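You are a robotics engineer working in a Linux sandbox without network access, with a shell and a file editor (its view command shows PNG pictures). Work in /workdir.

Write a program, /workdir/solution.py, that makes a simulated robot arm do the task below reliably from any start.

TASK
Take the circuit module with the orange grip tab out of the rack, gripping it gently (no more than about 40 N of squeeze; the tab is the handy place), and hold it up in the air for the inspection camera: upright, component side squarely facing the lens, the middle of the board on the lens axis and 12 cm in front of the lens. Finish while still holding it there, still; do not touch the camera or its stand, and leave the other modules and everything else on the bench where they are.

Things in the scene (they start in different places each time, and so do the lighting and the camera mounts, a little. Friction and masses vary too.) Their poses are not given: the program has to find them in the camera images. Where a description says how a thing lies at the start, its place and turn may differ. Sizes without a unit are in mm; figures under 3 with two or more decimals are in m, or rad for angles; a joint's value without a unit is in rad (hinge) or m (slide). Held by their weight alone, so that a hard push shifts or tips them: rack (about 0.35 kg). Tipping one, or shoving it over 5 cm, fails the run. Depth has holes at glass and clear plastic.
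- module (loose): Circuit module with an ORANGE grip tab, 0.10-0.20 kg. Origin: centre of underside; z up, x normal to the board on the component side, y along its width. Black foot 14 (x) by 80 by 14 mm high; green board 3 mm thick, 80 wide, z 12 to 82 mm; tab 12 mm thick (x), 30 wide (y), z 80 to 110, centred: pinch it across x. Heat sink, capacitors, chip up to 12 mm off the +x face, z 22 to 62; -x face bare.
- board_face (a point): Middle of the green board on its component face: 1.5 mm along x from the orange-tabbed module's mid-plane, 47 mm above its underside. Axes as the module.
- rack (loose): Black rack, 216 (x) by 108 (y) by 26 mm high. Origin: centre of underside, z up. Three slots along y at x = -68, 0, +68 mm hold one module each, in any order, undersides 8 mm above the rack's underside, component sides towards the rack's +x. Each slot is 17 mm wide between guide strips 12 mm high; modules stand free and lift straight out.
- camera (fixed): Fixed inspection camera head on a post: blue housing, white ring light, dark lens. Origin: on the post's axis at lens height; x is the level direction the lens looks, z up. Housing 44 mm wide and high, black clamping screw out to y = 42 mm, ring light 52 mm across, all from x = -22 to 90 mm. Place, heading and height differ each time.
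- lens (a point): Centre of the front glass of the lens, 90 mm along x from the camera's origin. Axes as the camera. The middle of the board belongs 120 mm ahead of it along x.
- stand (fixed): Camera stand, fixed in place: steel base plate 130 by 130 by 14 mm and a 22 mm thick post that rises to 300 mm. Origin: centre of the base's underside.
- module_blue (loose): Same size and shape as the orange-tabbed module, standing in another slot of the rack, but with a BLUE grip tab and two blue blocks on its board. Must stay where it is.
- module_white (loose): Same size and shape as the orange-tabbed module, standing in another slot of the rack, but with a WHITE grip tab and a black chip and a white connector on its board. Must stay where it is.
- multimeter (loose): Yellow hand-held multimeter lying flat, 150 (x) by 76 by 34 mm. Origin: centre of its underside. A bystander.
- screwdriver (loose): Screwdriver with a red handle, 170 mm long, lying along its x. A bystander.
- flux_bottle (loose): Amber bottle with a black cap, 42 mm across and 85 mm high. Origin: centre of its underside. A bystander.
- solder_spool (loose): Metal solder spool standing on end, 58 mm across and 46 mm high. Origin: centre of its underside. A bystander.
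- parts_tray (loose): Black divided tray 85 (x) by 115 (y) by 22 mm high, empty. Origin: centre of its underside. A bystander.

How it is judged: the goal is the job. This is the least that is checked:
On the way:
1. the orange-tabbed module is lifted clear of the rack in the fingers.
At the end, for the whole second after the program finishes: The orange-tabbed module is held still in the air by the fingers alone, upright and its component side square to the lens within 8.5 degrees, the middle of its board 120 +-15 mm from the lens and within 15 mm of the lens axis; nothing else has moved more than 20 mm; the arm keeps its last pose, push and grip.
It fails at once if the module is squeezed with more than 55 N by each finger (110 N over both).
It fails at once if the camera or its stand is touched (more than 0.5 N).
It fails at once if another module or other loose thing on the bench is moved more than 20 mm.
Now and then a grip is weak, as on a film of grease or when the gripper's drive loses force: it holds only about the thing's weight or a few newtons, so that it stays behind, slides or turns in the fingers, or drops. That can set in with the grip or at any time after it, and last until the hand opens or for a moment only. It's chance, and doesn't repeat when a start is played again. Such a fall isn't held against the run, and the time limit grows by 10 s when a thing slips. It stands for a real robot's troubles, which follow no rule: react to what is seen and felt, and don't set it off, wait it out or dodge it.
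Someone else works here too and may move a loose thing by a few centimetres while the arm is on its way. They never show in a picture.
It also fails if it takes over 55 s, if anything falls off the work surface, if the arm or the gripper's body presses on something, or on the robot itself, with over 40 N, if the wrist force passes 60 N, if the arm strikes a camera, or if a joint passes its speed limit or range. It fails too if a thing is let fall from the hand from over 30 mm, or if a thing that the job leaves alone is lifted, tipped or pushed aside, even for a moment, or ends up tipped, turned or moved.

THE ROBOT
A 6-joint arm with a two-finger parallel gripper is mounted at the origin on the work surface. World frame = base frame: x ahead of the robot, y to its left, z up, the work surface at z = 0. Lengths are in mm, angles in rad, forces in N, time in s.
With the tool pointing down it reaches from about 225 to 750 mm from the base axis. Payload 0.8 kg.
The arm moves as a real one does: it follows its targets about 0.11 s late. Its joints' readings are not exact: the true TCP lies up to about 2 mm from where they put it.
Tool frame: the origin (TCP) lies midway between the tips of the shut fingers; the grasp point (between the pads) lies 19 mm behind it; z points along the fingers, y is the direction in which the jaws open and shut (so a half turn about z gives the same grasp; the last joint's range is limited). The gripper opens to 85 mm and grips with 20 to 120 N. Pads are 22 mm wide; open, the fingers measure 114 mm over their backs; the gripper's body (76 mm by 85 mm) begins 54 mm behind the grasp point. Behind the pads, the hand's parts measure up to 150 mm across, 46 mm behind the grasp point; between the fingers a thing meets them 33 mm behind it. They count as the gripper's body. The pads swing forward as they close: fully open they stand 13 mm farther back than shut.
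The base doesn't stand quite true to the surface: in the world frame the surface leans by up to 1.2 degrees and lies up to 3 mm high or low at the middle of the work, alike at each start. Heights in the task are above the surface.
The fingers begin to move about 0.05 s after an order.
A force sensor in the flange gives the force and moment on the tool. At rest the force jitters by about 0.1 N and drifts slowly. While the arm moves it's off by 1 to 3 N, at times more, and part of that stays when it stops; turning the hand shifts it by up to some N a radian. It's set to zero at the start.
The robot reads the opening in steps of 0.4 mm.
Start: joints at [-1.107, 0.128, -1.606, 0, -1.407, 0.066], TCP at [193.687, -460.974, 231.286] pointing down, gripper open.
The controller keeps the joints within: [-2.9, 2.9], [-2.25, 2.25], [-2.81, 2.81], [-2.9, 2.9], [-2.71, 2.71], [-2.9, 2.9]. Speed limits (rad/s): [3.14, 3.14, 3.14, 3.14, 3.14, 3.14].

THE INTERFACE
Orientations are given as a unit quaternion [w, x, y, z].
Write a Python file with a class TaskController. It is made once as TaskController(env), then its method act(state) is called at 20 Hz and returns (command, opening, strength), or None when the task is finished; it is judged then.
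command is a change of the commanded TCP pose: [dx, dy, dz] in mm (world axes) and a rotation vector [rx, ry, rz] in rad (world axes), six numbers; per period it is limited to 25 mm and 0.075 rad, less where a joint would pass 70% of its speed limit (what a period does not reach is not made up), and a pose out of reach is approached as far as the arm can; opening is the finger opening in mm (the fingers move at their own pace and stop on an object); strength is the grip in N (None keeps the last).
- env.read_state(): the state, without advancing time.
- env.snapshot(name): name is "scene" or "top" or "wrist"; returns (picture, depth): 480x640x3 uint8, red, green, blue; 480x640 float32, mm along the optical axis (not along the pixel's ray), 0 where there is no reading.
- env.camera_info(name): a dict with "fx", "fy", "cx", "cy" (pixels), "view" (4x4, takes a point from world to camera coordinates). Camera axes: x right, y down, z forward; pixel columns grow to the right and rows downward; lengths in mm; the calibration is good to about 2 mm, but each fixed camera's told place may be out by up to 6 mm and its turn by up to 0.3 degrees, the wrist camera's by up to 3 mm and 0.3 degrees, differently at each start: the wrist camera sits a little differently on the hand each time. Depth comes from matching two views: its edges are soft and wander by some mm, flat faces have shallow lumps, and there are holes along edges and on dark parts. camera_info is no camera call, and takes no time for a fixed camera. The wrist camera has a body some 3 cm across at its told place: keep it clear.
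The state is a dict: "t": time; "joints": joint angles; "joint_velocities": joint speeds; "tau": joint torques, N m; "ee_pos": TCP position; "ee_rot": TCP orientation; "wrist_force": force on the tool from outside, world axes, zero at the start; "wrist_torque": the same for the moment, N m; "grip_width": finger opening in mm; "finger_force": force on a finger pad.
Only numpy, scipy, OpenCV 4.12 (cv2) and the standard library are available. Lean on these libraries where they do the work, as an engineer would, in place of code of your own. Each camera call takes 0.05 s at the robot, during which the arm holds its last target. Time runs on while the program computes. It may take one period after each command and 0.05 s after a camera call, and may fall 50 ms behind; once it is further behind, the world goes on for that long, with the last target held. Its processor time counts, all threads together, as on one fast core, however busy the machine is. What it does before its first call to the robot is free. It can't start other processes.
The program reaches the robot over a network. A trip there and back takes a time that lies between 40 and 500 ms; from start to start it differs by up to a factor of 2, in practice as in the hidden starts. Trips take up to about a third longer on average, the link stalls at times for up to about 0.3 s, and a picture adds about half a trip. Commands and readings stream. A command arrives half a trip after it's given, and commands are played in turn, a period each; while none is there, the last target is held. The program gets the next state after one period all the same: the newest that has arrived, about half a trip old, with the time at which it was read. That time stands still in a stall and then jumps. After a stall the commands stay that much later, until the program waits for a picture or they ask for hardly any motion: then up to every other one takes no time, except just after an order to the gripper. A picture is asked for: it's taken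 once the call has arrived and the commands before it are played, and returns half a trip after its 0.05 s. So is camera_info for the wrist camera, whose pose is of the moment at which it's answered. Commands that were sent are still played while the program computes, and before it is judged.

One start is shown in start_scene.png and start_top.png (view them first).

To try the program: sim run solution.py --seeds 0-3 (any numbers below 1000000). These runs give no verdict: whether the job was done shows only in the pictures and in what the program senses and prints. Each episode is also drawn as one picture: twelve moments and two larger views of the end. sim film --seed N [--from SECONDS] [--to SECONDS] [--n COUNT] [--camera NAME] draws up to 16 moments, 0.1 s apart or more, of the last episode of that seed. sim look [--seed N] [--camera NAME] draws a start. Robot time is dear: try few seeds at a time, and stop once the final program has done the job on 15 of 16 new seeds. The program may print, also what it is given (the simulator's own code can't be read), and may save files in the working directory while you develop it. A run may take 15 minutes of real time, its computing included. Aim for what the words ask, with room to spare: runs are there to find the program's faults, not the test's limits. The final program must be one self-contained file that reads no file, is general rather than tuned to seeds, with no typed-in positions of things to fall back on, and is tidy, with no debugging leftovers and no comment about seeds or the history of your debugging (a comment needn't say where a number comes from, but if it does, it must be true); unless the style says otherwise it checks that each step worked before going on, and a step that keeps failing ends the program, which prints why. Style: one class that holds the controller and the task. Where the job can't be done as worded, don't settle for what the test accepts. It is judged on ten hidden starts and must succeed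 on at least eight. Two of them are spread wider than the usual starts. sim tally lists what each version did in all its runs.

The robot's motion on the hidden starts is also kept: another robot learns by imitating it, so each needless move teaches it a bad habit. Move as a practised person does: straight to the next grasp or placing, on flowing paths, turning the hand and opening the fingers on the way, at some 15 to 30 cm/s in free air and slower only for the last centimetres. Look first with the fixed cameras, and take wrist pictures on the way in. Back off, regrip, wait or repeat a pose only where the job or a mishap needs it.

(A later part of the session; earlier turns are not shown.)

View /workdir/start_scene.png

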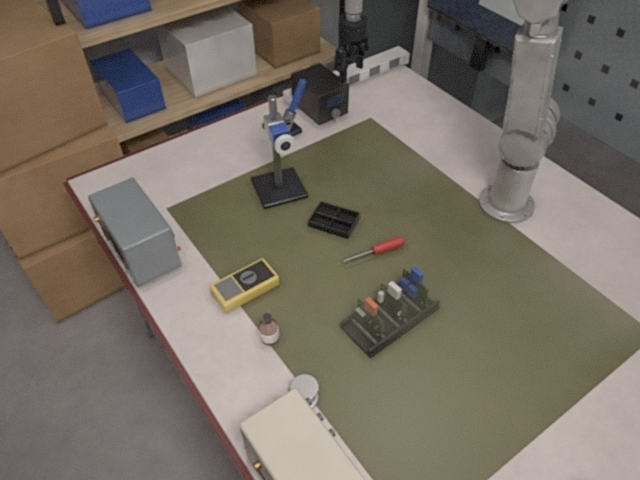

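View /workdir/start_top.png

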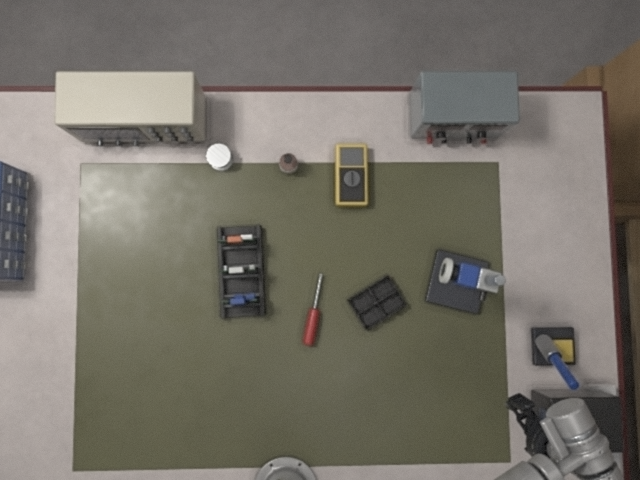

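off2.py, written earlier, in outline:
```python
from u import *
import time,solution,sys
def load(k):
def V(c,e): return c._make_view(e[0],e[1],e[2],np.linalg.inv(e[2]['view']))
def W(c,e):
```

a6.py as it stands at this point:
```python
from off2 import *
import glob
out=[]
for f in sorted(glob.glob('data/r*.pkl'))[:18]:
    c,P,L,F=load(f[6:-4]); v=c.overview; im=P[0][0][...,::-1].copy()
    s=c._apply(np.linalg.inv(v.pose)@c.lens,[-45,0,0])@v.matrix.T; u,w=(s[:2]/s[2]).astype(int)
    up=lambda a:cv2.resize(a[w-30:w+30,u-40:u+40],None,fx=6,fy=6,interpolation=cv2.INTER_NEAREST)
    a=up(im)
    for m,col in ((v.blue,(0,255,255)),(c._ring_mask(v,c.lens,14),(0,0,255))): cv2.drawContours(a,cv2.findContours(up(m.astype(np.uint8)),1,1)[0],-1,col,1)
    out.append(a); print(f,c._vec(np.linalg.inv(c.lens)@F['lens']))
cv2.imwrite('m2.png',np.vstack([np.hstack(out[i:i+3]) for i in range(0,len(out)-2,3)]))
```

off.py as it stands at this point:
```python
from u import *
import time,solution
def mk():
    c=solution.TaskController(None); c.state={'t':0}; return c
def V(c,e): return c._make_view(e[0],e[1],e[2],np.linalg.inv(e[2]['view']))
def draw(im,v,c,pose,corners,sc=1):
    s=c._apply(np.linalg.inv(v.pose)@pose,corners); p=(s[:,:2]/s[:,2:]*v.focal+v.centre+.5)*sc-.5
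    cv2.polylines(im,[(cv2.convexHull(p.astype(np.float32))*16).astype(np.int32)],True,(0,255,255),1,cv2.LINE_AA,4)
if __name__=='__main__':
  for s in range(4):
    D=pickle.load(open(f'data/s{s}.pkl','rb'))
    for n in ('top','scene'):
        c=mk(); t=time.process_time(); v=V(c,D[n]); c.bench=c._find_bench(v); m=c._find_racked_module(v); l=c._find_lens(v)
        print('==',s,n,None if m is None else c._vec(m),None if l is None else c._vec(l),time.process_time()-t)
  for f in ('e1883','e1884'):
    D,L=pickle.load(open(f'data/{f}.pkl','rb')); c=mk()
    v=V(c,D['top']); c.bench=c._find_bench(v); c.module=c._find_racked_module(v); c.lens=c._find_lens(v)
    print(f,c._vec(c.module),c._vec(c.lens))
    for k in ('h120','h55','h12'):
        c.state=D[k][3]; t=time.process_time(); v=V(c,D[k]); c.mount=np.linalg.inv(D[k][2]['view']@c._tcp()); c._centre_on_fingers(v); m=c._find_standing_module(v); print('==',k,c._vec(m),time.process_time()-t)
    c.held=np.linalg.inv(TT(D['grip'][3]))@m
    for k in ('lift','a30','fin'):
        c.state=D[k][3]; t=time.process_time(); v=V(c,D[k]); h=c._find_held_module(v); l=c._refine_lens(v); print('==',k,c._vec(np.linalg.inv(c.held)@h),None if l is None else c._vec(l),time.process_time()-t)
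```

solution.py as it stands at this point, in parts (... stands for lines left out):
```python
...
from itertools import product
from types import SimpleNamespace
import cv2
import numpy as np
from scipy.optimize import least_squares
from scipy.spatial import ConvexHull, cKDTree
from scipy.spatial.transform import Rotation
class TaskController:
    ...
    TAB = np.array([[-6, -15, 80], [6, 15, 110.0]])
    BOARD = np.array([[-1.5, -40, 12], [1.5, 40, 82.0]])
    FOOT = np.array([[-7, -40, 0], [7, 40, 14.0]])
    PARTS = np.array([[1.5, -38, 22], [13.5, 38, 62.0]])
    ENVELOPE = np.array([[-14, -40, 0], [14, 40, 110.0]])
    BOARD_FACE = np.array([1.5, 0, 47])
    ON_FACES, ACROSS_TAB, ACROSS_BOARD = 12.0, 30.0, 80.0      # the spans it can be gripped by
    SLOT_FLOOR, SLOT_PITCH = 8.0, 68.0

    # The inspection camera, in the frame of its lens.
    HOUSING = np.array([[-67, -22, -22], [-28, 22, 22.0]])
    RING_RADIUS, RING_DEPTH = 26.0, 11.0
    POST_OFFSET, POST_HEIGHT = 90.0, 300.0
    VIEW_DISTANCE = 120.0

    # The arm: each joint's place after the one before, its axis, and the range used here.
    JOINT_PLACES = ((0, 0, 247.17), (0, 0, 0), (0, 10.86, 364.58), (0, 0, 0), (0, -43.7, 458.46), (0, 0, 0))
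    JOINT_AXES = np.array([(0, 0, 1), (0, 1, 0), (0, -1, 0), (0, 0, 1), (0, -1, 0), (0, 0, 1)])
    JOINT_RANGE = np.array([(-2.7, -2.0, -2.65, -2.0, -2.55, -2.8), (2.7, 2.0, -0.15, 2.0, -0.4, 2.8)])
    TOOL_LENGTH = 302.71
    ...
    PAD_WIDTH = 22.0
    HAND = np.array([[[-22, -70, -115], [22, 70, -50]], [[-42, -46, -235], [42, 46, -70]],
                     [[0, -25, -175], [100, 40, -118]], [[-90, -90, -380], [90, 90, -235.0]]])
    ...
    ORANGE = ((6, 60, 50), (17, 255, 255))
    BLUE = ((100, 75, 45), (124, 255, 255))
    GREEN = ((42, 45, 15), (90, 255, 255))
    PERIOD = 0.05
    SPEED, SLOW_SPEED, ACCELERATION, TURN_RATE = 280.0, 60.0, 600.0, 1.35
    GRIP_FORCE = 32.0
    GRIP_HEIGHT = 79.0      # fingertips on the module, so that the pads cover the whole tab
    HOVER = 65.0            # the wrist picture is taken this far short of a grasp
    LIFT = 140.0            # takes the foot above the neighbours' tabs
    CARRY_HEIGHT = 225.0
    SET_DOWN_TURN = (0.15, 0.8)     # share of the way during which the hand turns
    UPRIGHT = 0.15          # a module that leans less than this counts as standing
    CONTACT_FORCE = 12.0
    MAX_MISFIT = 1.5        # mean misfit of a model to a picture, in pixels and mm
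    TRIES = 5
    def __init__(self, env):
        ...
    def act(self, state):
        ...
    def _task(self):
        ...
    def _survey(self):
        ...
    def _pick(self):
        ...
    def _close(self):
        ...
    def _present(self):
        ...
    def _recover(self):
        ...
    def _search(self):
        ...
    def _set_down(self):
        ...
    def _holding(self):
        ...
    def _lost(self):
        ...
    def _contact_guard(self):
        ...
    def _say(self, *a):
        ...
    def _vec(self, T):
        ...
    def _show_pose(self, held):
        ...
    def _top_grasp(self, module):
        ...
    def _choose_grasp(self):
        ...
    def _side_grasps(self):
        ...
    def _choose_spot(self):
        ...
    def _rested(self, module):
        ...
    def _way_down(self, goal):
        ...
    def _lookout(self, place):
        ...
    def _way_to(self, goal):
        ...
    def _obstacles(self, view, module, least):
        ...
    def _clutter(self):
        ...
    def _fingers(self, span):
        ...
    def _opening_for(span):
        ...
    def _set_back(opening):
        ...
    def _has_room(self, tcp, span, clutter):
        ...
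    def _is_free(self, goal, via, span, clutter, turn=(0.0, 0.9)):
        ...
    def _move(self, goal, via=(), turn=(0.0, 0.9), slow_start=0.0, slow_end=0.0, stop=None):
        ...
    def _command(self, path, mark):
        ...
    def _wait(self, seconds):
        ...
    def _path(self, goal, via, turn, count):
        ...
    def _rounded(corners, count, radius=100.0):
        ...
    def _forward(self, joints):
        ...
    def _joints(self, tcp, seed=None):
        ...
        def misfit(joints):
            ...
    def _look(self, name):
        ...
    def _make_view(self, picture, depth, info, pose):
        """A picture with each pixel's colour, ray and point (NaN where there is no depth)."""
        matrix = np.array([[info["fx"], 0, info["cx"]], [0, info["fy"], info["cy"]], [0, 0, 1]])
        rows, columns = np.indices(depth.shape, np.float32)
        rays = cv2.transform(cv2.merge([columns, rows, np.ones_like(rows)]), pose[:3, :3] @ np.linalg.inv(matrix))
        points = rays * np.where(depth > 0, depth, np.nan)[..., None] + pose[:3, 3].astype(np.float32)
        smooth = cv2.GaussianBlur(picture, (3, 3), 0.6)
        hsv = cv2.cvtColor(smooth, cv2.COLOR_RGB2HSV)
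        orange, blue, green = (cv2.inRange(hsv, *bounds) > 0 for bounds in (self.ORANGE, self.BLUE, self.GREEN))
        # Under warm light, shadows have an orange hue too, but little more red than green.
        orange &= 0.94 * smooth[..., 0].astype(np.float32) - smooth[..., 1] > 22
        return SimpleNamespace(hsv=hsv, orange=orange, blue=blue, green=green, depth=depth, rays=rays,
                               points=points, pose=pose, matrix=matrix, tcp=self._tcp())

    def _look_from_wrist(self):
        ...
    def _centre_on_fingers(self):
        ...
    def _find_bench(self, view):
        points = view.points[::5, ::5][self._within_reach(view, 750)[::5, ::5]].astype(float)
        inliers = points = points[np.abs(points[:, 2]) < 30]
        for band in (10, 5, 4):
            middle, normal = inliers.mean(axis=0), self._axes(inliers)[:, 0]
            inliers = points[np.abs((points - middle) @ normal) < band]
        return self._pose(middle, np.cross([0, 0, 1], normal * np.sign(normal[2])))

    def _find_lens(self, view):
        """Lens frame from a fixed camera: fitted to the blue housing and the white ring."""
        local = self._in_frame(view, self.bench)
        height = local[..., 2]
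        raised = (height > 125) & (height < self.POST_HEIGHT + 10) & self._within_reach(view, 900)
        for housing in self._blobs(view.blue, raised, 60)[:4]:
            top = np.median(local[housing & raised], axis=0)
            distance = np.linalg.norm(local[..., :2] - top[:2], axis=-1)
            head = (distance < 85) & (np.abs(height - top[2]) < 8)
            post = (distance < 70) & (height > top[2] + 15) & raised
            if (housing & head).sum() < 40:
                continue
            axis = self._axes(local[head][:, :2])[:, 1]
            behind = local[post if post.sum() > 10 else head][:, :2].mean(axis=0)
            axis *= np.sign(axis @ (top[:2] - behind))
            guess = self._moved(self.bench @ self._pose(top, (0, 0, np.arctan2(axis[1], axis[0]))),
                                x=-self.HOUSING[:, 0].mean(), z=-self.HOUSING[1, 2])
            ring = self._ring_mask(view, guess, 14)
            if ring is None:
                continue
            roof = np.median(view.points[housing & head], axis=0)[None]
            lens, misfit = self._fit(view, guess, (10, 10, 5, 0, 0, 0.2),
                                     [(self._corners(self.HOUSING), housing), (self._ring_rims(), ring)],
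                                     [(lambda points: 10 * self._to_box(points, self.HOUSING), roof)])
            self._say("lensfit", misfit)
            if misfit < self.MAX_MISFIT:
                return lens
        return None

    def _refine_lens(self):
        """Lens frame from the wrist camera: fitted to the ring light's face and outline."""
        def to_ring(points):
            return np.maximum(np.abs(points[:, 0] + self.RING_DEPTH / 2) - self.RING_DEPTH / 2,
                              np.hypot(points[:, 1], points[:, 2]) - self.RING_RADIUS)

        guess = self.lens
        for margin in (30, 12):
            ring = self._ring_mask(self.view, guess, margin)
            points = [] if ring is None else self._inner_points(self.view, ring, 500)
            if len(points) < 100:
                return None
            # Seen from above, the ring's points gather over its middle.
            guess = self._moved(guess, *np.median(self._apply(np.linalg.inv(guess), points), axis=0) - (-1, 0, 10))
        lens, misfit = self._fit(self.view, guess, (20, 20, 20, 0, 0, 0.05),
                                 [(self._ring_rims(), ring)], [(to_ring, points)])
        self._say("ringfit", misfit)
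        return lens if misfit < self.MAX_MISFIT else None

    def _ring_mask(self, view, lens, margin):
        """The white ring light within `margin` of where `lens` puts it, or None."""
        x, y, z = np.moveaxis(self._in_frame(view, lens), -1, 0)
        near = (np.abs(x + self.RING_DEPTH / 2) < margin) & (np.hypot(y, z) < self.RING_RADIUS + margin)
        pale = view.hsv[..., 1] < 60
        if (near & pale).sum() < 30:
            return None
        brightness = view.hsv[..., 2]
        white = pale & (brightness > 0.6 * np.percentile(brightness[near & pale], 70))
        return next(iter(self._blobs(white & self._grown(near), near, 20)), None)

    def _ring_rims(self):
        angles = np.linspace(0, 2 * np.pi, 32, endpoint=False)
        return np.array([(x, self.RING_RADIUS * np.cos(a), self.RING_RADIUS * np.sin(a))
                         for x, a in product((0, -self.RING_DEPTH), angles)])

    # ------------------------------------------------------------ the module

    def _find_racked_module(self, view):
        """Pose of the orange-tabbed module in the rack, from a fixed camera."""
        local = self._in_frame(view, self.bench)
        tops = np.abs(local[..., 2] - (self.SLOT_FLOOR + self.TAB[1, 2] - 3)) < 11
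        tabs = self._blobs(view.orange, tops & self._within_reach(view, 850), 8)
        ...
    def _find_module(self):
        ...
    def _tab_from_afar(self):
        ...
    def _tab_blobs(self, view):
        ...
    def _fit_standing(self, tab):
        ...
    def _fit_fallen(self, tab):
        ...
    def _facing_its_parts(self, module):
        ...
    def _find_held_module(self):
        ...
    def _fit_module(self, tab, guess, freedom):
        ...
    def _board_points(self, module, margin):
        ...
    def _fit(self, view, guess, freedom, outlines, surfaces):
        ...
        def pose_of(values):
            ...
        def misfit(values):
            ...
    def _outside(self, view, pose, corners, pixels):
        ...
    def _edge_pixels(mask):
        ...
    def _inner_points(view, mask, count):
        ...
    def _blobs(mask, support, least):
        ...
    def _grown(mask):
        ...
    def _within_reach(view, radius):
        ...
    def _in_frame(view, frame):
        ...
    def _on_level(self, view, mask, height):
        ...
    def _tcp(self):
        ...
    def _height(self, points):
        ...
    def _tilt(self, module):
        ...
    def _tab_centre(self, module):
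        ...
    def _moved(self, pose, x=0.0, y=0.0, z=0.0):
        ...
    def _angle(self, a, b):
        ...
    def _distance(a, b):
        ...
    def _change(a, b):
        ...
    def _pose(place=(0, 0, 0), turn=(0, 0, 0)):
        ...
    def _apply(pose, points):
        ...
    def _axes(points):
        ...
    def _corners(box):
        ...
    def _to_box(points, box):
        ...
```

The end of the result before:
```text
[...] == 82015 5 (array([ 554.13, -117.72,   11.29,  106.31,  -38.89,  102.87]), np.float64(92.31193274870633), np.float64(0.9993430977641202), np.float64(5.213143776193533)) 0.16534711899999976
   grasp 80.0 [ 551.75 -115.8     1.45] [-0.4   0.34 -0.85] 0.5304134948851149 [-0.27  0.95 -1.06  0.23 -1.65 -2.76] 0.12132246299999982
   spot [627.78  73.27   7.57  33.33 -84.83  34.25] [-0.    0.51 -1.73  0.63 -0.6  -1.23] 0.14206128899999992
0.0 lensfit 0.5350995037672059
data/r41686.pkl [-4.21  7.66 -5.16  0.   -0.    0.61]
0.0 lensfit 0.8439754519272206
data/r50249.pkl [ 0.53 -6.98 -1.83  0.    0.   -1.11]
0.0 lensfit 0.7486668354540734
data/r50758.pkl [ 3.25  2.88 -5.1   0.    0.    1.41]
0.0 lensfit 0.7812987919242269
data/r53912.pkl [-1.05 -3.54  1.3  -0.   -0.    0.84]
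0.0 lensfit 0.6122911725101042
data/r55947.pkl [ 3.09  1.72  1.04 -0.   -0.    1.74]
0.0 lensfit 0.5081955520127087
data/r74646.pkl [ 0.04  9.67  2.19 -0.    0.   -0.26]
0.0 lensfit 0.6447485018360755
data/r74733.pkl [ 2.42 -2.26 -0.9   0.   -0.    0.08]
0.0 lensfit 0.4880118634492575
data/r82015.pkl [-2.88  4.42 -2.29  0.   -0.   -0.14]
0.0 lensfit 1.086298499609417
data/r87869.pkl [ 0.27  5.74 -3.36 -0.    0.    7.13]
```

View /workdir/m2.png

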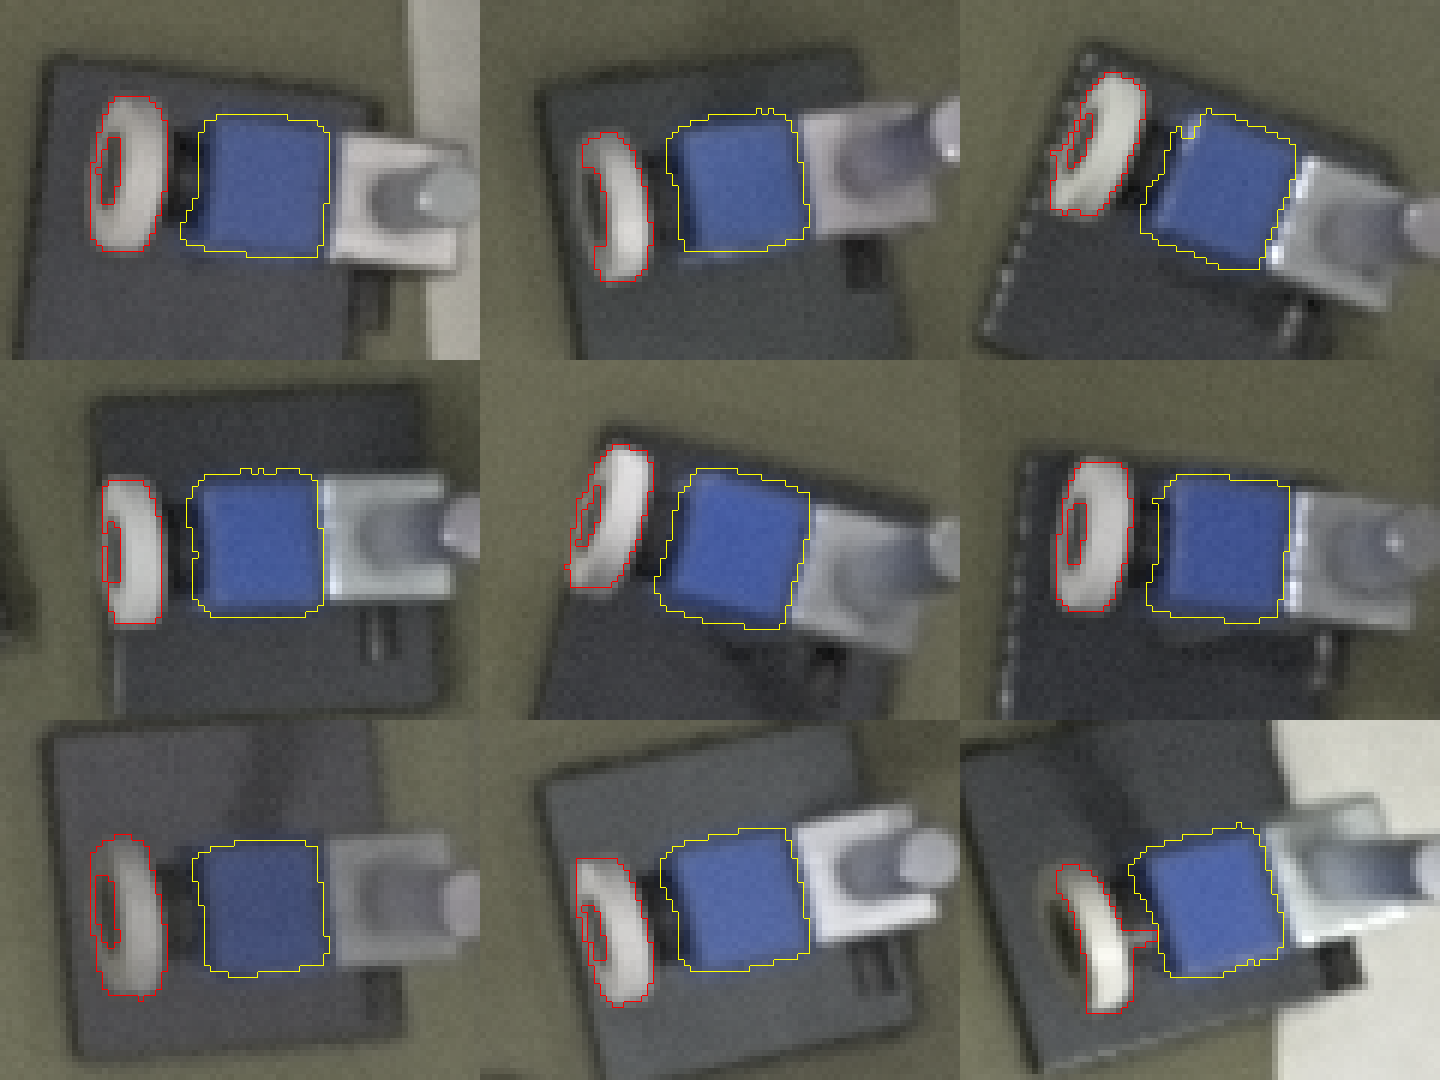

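```bash
cd /workdir; cp solution.py v2.py; python3 - <<'E'
exec(open('ed.py').read())
between("            ring = self._ring_mask(view, guess, 14)","            self._say(\"lensfit\"",'''            roof = np.median(view.points[housing & head], axis=0)[None]
            lens, misfit = self._fit(view, guess, (10, 10, 5, 0, 0, 0.2), [(self._corners(self.HOUSING), housing)],
                                     [(lambda points: 10 * self._to_box(points, self.HOUSING), roof)])
            self.dbg = [guess, lens]
            # The heading is best told by the middle line of the whole head, from the post to the ring.
            x, y, z = np.moveaxis(self._in_frame(view, lens), -1, 0)
            body = (np.abs(x + 55) < 70) & (np.abs(y) < 32) & (np.abs(z - 22) < 12)
            x, y = x[body], y[body]
            stations = np.array([-4, -10, -36, -44, -52, -60, -68, -74, -106])
            middles = [np.mean(y[np.abs(x - s) < 4]) for s in stations]
            self.dbg.append(np.array(middles))
            self.dbg.append(np.polyfit(stations, middles, 1))
''')
save()
E
cat > a7.py <<'E'
from off2 import *
import glob,v2
solution.TaskController._say=lambda *a:0
for f in sorted(glob.glob('data/r*.pkl')):
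    c,P,L,F=load(f[6:-4]); hd=lambda T:np.degrees(np.arctan2(T[1,0],T[0,0]))
    g,l,m,p=c.dbg; t=hd(F['lens']); print(f,round(t,1),np.array([hd(g)-t,hd(l)-t,hd(l)+np.degrees(p[0])-t]),m,p[1], c._vec(np.linalg.inv(F['lens'])@l)[:3])
E
python3 a7.py
```

```text
data/r41686.pkl 83.0 [-5.67 -1.32 -1.41] [2.49 1.95 0.31 0.58 2.01 3.72 3.92 3.08 0.64] 1.99982961983134 [ 4.02 -8.47  5.16]
data/r50249.pkl 98.6 [-4.4  -4.56 -1.18] [7.99 7.45 5.88 4.63 4.02 4.4  3.82 2.9  2.28] 7.79327941056174 [-1.12  1.86  1.83]
data/r50758.pkl 70.8 [-6.84 -6.2  -4.88] [ 8.81  8.65  4.57  3.53  3.18  1.92  0.96  1.57 10.53] 6.015288586683744 [-4.71 -7.    5.1 ]
data/r53912.pkl 92.3 [-1.01 -7.72  0.35] [ 8.02  8.79  3.29  1.97  0.97 -0.6  -2.49 -3.06 -4.15] 8.521560805324434 [ 0.08 -2.25 -1.3 ]
data/r55947.pkl 77.2 [-5.67 -2.48 -4.73] [ 6.48  6.13  2.95  3.68  2.27  2.77  3.89  4.16 13.26] 3.0826803643952214 [-3.3  -2.45 -1.04]
data/r74646.pkl 83.8 [-4.7  -1.64 -3.6 ] [ 5.79  3.58  4.87  4.74  3.89  3.36  2.93  2.65 11.51] 3.0870832743665173 [ -1.06 -11.48  -2.19]
data/r74733.pkl 95.7 [2.27 1.34 1.75] [-0.58 -1.08 -0.66  0.24 -1.63 -0.2  -0.7  -0.56 -1.92] -0.42787342493670005 [-2.44  3.5   0.9 ]
data/r82015.pkl 104.1 [-3.15 -2.02 -3.48] [-0.95 -1.05 -1.2  -2.23 -1.69 -1.44 -0.78  0.54  1.88] -2.049387448290304 [ 2.14 -6.19  2.29]
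data/r87869.pkl 117.9 [-9.47 -5.72 -7.09] [-8.3  -5.12 -2.41 -0.76  1.5   0.22  0.59  2.15 -9.08] -3.5660358842945956 [-1.27 -4.33  3.36]
```

```bash
cd /workdir; cat > a8.py <<'E'
from off2 import *
import glob
solution.TaskController._say=lambda *a:0
out=[]
def patch(c,v,im,T,xs,ys):
    g=np.stack([*np.meshgrid(xs,ys),np.full((len(ys),len(xs)),22.)],-1)
    s=c._apply(np.linalg.inv(v.pose)@T,g)@v.matrix.T
    return cv2.remap(im.astype(np.float32),(s[...,:2]/s[...,2:]).astype(np.float32),None,cv2.INTER_CUBIC)
for f in sorted(glob.glob('data/r*.pkl')):
    c,P,L,F=load(f[6:-4]); hd=lambda T:np.degrees(np.arctan2(T[1,0],T[0,0])); v=c.overview; im=P[0][0]
    l=c.lens; t=hd(F['lens']); res=[]
    A=np.arange(-14,14.1,.5)
    for xr,yr,f2 in (((-108,-32),(-30,30),0),((-108,-32),(-30,30),1),((-108,-32),(-30,30),2)):
        sc=[]
        for a in A:
            T=l@c._pose((-47,0,0),(0,0,np.radians(a)))@c._pose((47,0,0))
            p=patch(c,v,im,T,np.arange(-120,6.),np.arange(-32,33.))
            gy=np.diff(p,axis=0);gx=np.diff(p,axis=1)
            if f2==0: s=(np.linalg.norm(gy[:,12:88],axis=-1).mean(1)**2).sum()
            if f2==1: s=(gy[:,12:50].mean(1)**2).sum()+(gy[:,56:88].mean(1)**2).sum()+(gx[14:51,45:].mean(0)**2).sum()
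            if f2==2: s=(gx[14:51,45:].mean(0)**2).sum()
            sc.append(s)
        res.append(hd(l)+A[np.argmax(sc)]-t)
    print(f,round(t,1),np.array(res))
    out.append(cv2.resize(np.clip(patch(c,v,im,l@c._pose((-47,0,0),(0,0,np.radians(res[1]+t-hd(l))))@c._pose((47,0,0)),np.arange(-125,25.),np.arange(-50,50.)),0,255).astype(np.uint8)[...,::-1],None,fx=3,fy=3))
cv2.imwrite('m2.png',np.vstack([np.hstack(out[i:i+3]) for i in range(0,len(out)-2,3)]))
E
python3 a8.py
```

View /workdir/m2.png

```text
data/r41686.pkl 83.0 [-1.82 -1.32 -1.32]
data/r50249.pkl 98.6 [0.44 0.94 0.94]
data/r50758.pkl 70.8 [-1.7 -1.2 -1.2]
data/r53912.pkl 92.3 [-0.72 -0.22 -0.22]
data/r55947.pkl 77.2 [-0.98 -0.48 -0.48]
data/r74646.pkl 83.8 [-0.64 -0.14  0.36]
data/r74733.pkl 95.7 [-0.16 -0.66 -0.66]
data/r82015.pkl 104.1 [-0.02 -0.02 -0.02]
data/r87869.pkl 117.9 [ -9.72 -12.22 -11.72]
```

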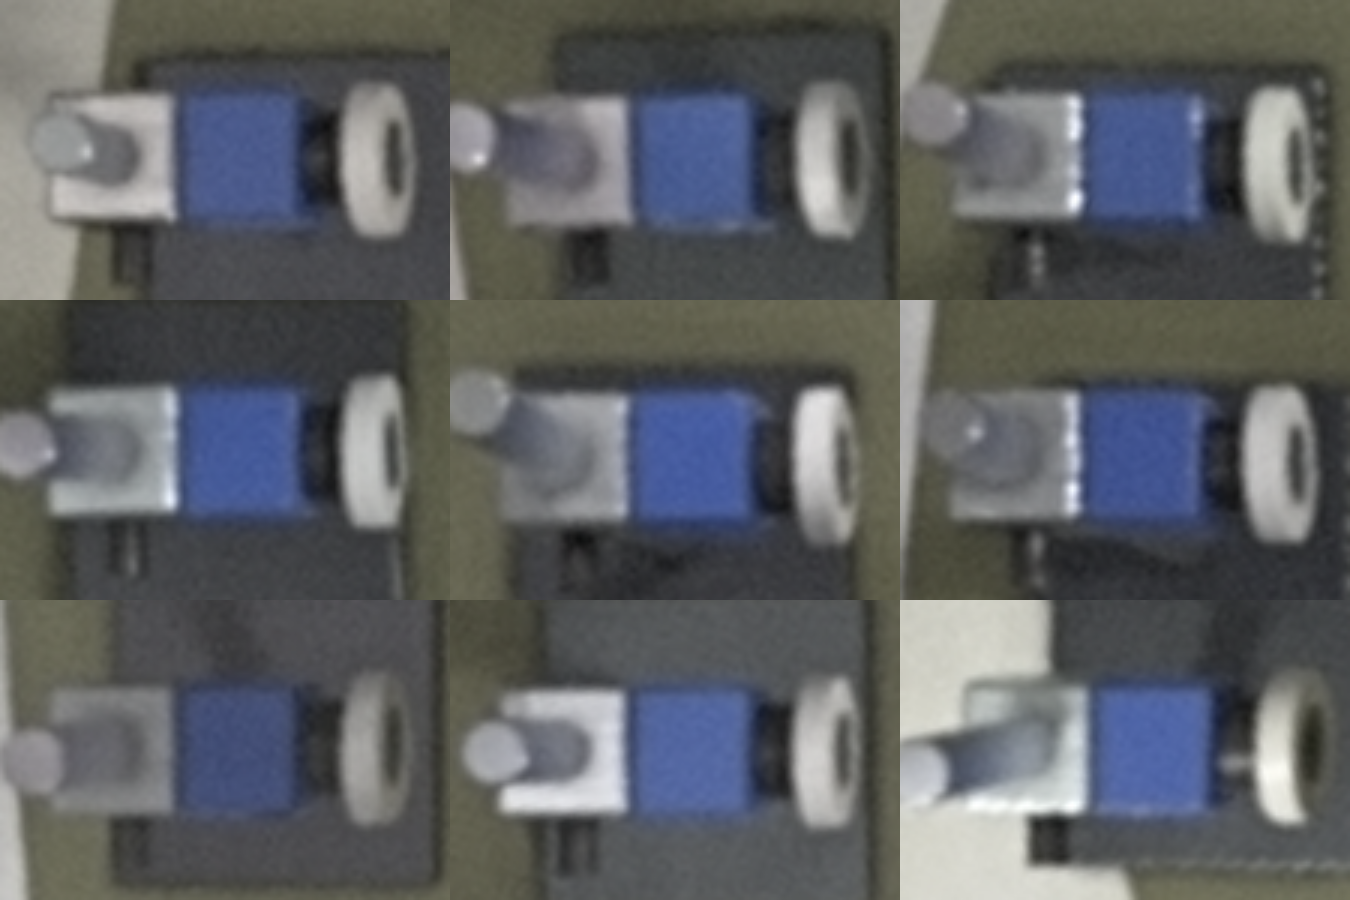

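```bash
cd /workdir; python3 - <<'E'
exec(open('ed.py').read())
between("    def _find_lens","    # ------------------------------------------------------------ the module",'''    def _find_lens(self, view):
        """Lens frame from a fixed camera: by the blue housing's top, with the post behind it."""
        local = self._in_frame(view, self.bench)
        height, brightness = local[..., 2], view.hsv[..., 2]
        raised = (height > 125) & (height < self.POST_HEIGHT + 10) & self._within_reach(view, 900)
        for blob in self._blobs(view.blue, raised, 60)[:4]:
            top = np.median(local[blob & raised], axis=0)
            distance = np.linalg.norm(local[..., :2] - top[:2], axis=-1)
            head = (distance < 85) & (np.abs(height - top[2]) < 8)
            post = (distance < 70) & (height > top[2] + 15) & raised
            if (blob & head).sum() < 0.6 * (blob & raised).sum():
                continue
            axis = self._axes(local[head][:, :2])[:, 1]
            if np.ptp(local[head][:, :2] @ axis) < 80:
                continue
            behind = local[post if post.sum() > 10 else head][:, :2].mean(axis=0)
            axis *= np.sign(axis @ (top[:2] - behind))
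            roof = blob & (brightness > 0.7 * np.median(brightness[blob]))
            middle = self._on_level(view, roof, np.median(height[blob & head])).mean(axis=0)
            frames = [self.bench @ self._pose(middle, (0, 0, np.arctan2(axis[1], axis[0]) + turn))
                      for turn in np.radians(np.arange(-18, 18.1, 0.5))]
            frame = max(frames, key=lambda frame: self._squareness(view, frame))
            return self._moved(frame, x=self.HOUSING_OFFSET, z=-self.HOUSING_HEIGHT / 2)
        return None

    def _squareness(self, view, frame):
        """How well the camera head's edges run along the axes of `frame`, on the housing's top."""
        grid = np.mgrid[-61:53, -32:33, 0:1][..., 0].transpose(1, 2, 0)
        seen = self._apply(np.linalg.inv(view.pose) @ frame, grid) @ view.matrix.T
        patch = cv2.remap(view.picture, (seen[..., :2] / seen[..., 2:]).astype(np.float32), None, cv2.INTER_CUBIC)
        along, across = np.diff(patch.astype(float), axis=0), np.diff(patch.astype(float), axis=1)
        clamp_sides, housing_sides = across[:38].mean(axis=0), across[44:76].mean(axis=0)
        return np.sum(clamp_sides ** 2 + housing_sides ** 2) + np.sum(along[33:, 14:51].mean(axis=1) ** 2)

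    def _refine_lens(self):
        """Lens frame from the wrist camera, fitted to the ring light's face and rim; or None."""
        def to_ring(points):
            return np.maximum(np.abs(points[:, 0] + self.RING_DEPTH / 2) - self.RING_DEPTH / 2,
                              np.hypot(points[:, 1], points[:, 2]) - self.RING_RADIUS)

        view, lens = self.view, self.lens
        for margin in (30, 7):
            x, y, z = np.moveaxis(self._in_frame(view, lens), -1, 0)
            near = (np.abs(x + self.RING_DEPTH / 2) < margin) & (np.hypot(y, z) < self.RING_RADIUS + margin)
            points = self._inner_points(view, near & ~view.blue, 800)
            if len(points) < 200:
                return None
            local = self._apply(np.linalg.inv(lens), points)
            face = local[local[:, 0] > np.percentile(local[:, 0], 85) - 5]
            lens, misfit = self._fit(view, self._moved(lens, *np.median(face, axis=0)), (20, 20, 20, 0, 0, 0.1),
                                     [], [(to_ring, points)])
        self._say("ringfit", misfit)
        return lens if misfit < self.MAX_MISFIT else None

''')
between("    # The inspection camera, in","    RING_RADIUS","    # The inspection camera; offsets are from the housing's middle and the post's axis to the lens.\n    HOUSING_OFFSET, HOUSING_HEIGHT = 46.0, 44.0\n")
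rep("SimpleNamespace(hsv=hsv, orange=orange, blue=blue, green=green, depth=depth, rays=rays,\n                               points=points,","SimpleNamespace(picture=picture, hsv=hsv, orange=orange, blue=blue, green=green, depth=depth,\n                               rays=rays, points=points,")
save()
E
cat > a7.py <<'E'
from off2 import *
import glob
solution.TaskController._say=lambda s,*a:print('   ',*a,end='')
for f in sorted(glob.glob('data/r*.pkl')):
    t=time.process_time(); c,P,L,F=load(f[6:-4]); t=time.process_time()-t
    W(c,P[1]); m=c._find_module(); c.lens[:3,3]+=c._tab_centre(m)-c._tab_centre(c.module)
    print('\n',f,c._vec(np.linalg.inv(F['lens'])@c.lens),t)
    if len(P)<6:
      for i in range(2,len(P)):
        W(c,P[i]); t=time.process_time(); l=c._refine_lens(); print('   ',c._vec(np.linalg.inv(F['lens'])@l),time.process_time()-t)
      c.lens=c.lens@c._pose((-15,18,12),(0,0,.15)); print('  perturbed ',c._vec(np.linalg.inv(F['lens'])@c._refine_lens()))
for s in range(4):
    D=pickle.load(open(f'data/s{s}.pkl','rb'))
    for n in ('top','scene'):
        v=V(c,D[n]); c.bench=c._find_bench(v); print(s,n,c._vec(c._find_racked_module(v)),c._vec(c._find_lens(v)))
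E
python3 a7.py
```

```text
    modfit 0.49101829577542483 175    side -16.840314992110223 21 1091
 data/r41686.pkl [ 0.78 -1.8  -0.07 -0.    0.   -1.67] 0.09974598499999998
    modfit 0.4853854189361908 68    side -5.29032608216454 29 894
 data/r50249.pkl [-0.45  4.48 -2.17 -0.   -0.    0.1 ] 0.06359723699999986
    ringfit 0.4379067087075151    [-0.01 -0.11 -0.44 -0.   -0.   -0.  ] 0.015688621999999874
    ringfit 0.4494526276917282    [ 0.43 -0.3  -0.5   0.   -0.   -0.27] 0.014261270999999853
    ringfit 0.4397800743953787  perturbed  [ 0.41 -0.33 -0.39 -0.   -0.   -0.12]
    modfit 0.6878053752928708 232    side -7.991780168550235 31 962
 data/r50758.pkl [-0.86 -0.7  -1.01 -0.   -0.   -0.84] 0.06382850699999998
    ringfit 0.42515860159416985    [-0.53 -0.32 -0.57 -0.   -0.    0.  ] 0.014319801000000076
    ringfit 0.4143442478188484    [ 0.34  0.03 -0.31  0.   -0.   -0.27] 0.014261690999999965
    ringfit 0.4177332687802265  perturbed  [ 0.34 -0.   -0.31 -0.   -0.   -0.33]
    modfit 0.4496980979347719 290    side -6.947275540516671 30 916
 data/r53912.pkl [ 0.47  3.96 -3.16  0.    0.   -0.51] 0.06075546499999995
    ringfit 0.4390086085573199    [ 0.3  -0.47 -0.36  0.    0.   -0.01] 0.015818972000000153
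    ringfit 0.4321210090340473  perturbed  [ 0.32 -0.45 -0.37  0.    0.   -0.01]
    modfit 0.6774503848371526 347    side -8.538173132757265 46 958
 data/r55947.pkl [-2.4  -0.48 -3.36 -0.    0.   -1.17] 0.08189255399999995
    ringfit 0.414692119466906    [-0.02 -0.11 -0.27 -0.    0.   -0.53] 0.021747536999999983
    ringfit 0.41217693329171995    [ 0.41  0.03 -0.33 -0.    0.   -0.32] 0.014098450999999956
    ringfit 0.424635244994833  perturbed  [ 0.42  0.01 -0.32 -0.    0.   -0.33]
    modfit 0.4748088908282568 271    side -13.965089523231882 36 1135
 data/r74646.pkl [-6.48 -1.11 -1.74  0.   -0.   -0.2 ] 0.07881694500000003
    ringfit 0.40221846695866653    [-0.05 -0.51 -0.28  0.   -0.   -0.27] 0.0228775670000001
    ringfit 0.41369207186493656    [ 0.34 -0.41 -0.48  0.   -0.   -0.15] 0.016179592000000076
    ringfit 0.41258691060901453  perturbed  [ 0.34 -0.41 -0.48  0.   -0.   -0.14]
    modfit 0.5674611790571066 247    side -4.228173111564047 38 909
 data/r74733.pkl [-2.61 -3.45 -0.11  0.    0.   -0.73] 0.07632422900000013
    ringfit 0.43045114922199157    [ 0.07 -0.02 -0.65  0.    0.    0.3 ] 0.019491175000000194
    ringfit 0.45005381613163553    [ 0.42 -0.34 -0.48 -0.    0.    0.13] 0.013363580000000042
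    ringfit 0.4319283559224671  perturbed  [ 0.39 -0.1  -0.39 -0.    0.    0.4 ]
    modfit 0.50637608407005 323    side -10.40228942381259 27 1025
 data/r82015.pkl [ 0.34  0.46 -0.09 -0.    0.   -0.15] 0.07599155699999982
    modfit 0.48632461523293247 304    side -9.559418485038805 30 962
 data/r87869.pkl [  3.19  -9.73  -0.07  -0.    -0.   -11.97] 0.0817651309999996
0 top [552.37  98.13  11.15  -0.9    0.1  -19.19] [ 534.24 -268.43  214.68   -0.59    0.76   71.34]
0 scene [538.75  97.4   12.1   -0.83   0.29 -20.48] [ 526.87 -266.36  215.15   -0.39    0.85   71.85]
1 top [516.86 151.72   6.08  -0.59   0.32  17.53] [ 558.53 -287.23  228.28   -0.36    0.63   81.29]
1 scene [521.24 141.2    3.54  -0.75   0.33  19.4 ] [ 568.48 -294.14  224.32   -0.51    0.73   81.98]
2 top [598.24 254.68   2.8   -0.89  -0.07 -15.15] [ 589.35 -318.7   218.79   -0.69    0.68   83.8 ]
2 scene [585.78 257.97   1.37  -0.62   0.11 -16.13] [ 580.62 -308.28  212.54   -0.32    0.61   88.42]
3 top [461.62 213.04  12.    -1.08   0.26   2.87] [ 525.99 -332.91  199.51   -0.8     0.86   69.96]
3 scene [461.29 213.49   2.08  -1.07   0.16   4.74] [ 528.02 -326.11  192.25   -0.86    0.77   71.86]
```

```bash
cd /workdir; cat > drop2.py <<'E'

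_B2 = TaskController
class TaskController(_B2):
    n=None; done=False
    def _present(s):
        if s.n is None: s.n=0
        return (yield from super()._present())
    def _say(s,*a):
        if a[0] not in ('modfit','side','ringfit'): super()._say(*a)
    def _choose_grasp(s):
        g,w=super()._choose_grasp(); s._say('grasp',w,g[:3,3],g[:3,2],g[2,0].round(2)); return g,w
    def _choose_spot(s):
        p=super()._choose_spot(); s._say('spot',p[:3,3],p[:3,2]); return p
    def act(s,st):
        r=super().act(st)
        if r is not None and s.n is not None:
            at,length,op=PLAN[int(abs(s._pics[0][2]['view'][0,3])*1000)%len(PLAN)]
            if s.n==at: print('FORCED',at,length,op,st['t'])
            if at<=s.n<at+length: r=(r[0],op,r[2])
            s.n+=1
        return r
E
mk(){ cat solution.py rec_tail.py drop2.py > dev.py; echo "PLAN=$1" >> dev.py; }
mk "[(44,5,14),(22,5,14),(30,5,14),(44,5,14)]"; sed -i 's/^PLAN=.*/PLAN=[(14,5,14),(22,5,14),(30,5,14),(44,5,14)]/' dev.py;  sim run dev.py --seeds 8-10
```

```text
seed 8: ran (14.34 s, 0.42 s of it while the program computed)
  peaks (forces smoothed over 0.04 s; joint_speed as a share of its limit): {'wrist_N': 3.66, 'joint_speed': 0.27}
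  printed:
    0.68 grasp 12.0 [489.52 241.06  87.2 ] [-0.   -0.02 -1.  ] -0.02
    5.04 hover [-0.76  0.78 -3.73] [488.44 240.53   4.48  -0.92   0.32  11.15]
    5.04 grasp 12.0 [488.76 241.84  83.46] [-0.   -0.02 -1.  ] -0.02
    FORCED 22 5 14 7.825
    The module slipped from the fingers.
    12.69 tabfits [0.47]
    Giving up: the hand cannot get at the module.
    rec 87869 force max 35.8 end 0.0
seed 9: ran (33.98 s, 1.41 s of it while the program computed)
  peaks (forces smoothed over 0.04 s; joint_speed as a share of its limit): {'wrist_N': 3.72, 'joint_speed': 0.61}
  printed:
    0.91 grasp 12.0 [410.36 225.22  89.08] [-0.   -0.02 -1.  ] -0.02
    5.13 hover [-7.22 -3.84 -4.97] [402.95 220.08   5.12  -0.93   0.23  11.3 ]
    5.13 grasp 12.0 [403.14 221.39  84.11] [-0.   -0.02 -1.  ] -0.02
    FORCED 30 5 14 8.5167
    The module slipped from the fingers.
    10.65 tabfits [0.48]
    13.32 tabfits [0.65 0.63 0.63 0.63 1.05 0.63 0.97 1.05]
    13.32 grasp 30.0 [603.62 -25.54  10.68] [-0.46  0.18 -0.87] -0.5
    15.64 tabfits [0.69 0.66 1.21 0.7  1.73 0.66 1.72 1.22]
    15.64 hover [-1.63  0.76  0.1 ] [517.67  12.5   13.    17.81  88.32 -19.5 ]
    15.64 grasp 30.0 [601.99 -24.74  10.77] [-0.46  0.19 -0.87] -0.49
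    17.68 spot [517.64 -17.7    2.14] [0.   0.02 1.  ]
    23.57 grasp 12.0 [517.82 -16.4   81.56] [-0.   -0.02 -1.  ] -0.02
    26.61 hover [-1.25 -1.8  -1.98] [516.39 -19.51   0.59  -0.96  -0.11 -28.78]
    26.61 grasp 12.0 [516.58 -18.2   79.58] [-0.   -0.02 -1.  ] -0.02
    31.05 slid [0.43 0.21 0.07] lens [-0.05 -3.14  2.9   0.    0.   -0.07]
    31.05 miss 15.64906684809986 0.185144372120213
    32.38 slid [ 0.01 -0.02 -0.01] lens [-0.11  0.44  0.02 -0.    0.    0.22]
    32.38 miss 1.1513919516898061 0.254361025275078
    Shown to the lens, within 1.2 mm and 0.3 degrees as measured.
    rec 41686 force max 37.8 end 35.1
seed 10: ran (37.8 s, 1.57 s of it while the program computed)
  peaks (forces smoothed over 0.04 s; joint_speed as a share of its limit): {'wrist_N': 3.1, 'joint_speed': 0.54}
  printed:
    0.74 grasp 12.0 [623.25 282.07  82.78] [-0.   -0.01 -1.  ] -0.01
    5.41 hover [-2.84 -4.06 -2.38] [620.08 277.02   1.41  -0.74   0.14 -14.23]
    5.41 grasp 12.0 [620.4  278.01  80.4 ] [-0.   -0.01 -1.  ] -0.01
    FORCED 44 5 14 9.3333
    The module is not seen between the fingers.
    11.81 tabfits [0.79 0.79 0.79 0.79 0.79 0.79 1.13 1.13]
    13.74 tabfits [0.48]
    13.74 grasp 30.0 [ 648.38 -254.2     7.72] [-0.   -0.01 -1.  ] 0.01
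    16.94 tabfits [0.69 0.7  0.71 0.92 1.06 0.69 1.17 1.14]
    16.94 hover [-1.37  0.05 -0.42] [ 568.95 -196.53   17.29  107.29  -34.91  105.48]
    16.94 grasp 30.0 [ 646.41 -253.72   10.13] [-0.22  0.16 -0.96] -0.27
    19.09 spot [ 538.88 -136.72    3.13] [0.   0.01 1.  ]
    24.91 grasp 12.0 [ 539.2  -135.73   82.72] [-0.   -0.01 -1.  ] 0.01
    27.61 hover [ 0.55  1.23 -3.02] [ 539.44 -135.48    0.7    -0.77   -0.15  -58.81]
    27.61 grasp 12.0 [ 539.76 -134.5    79.69] [-0.   -0.01 -1.  ] -0.01
    31.38 hover [-3.74 -1.36  0.26] [ 535.7  -136.84    0.96   -0.77   -0.16  -59.95]
    31.38 grasp 12.0 [ 536.02 -135.86   79.95] [-0.   -0.01 -1.  ] -0.01
    35.17 slid [0.08 0.11 0.5 ] lens [ 4.27 -3.07  3.21 -0.   -0.    0.4 ]
    35.17 miss 10.657031318841934 0.4068131956974409
    36.24 slid [-0.06 -0.02 -0.06] lens [-0.45 -0.25  0.28 -0.   -0.    0.17]
    36.24 miss 0.31008145452236624 0.20276015117537072
    Shown to the lens, within 0.3 mm and 0.2 degrees as measured.
    rec 82015 force max 37.4 end 35.5
seed 8 drawn, picture: /workdir/pics/film_18_8.png
seed 9 drawn, picture: /workdir/pics/film_18_9.png
seed 10 drawn, picture: /workdir/pics/film_18_10.png
3 run
```

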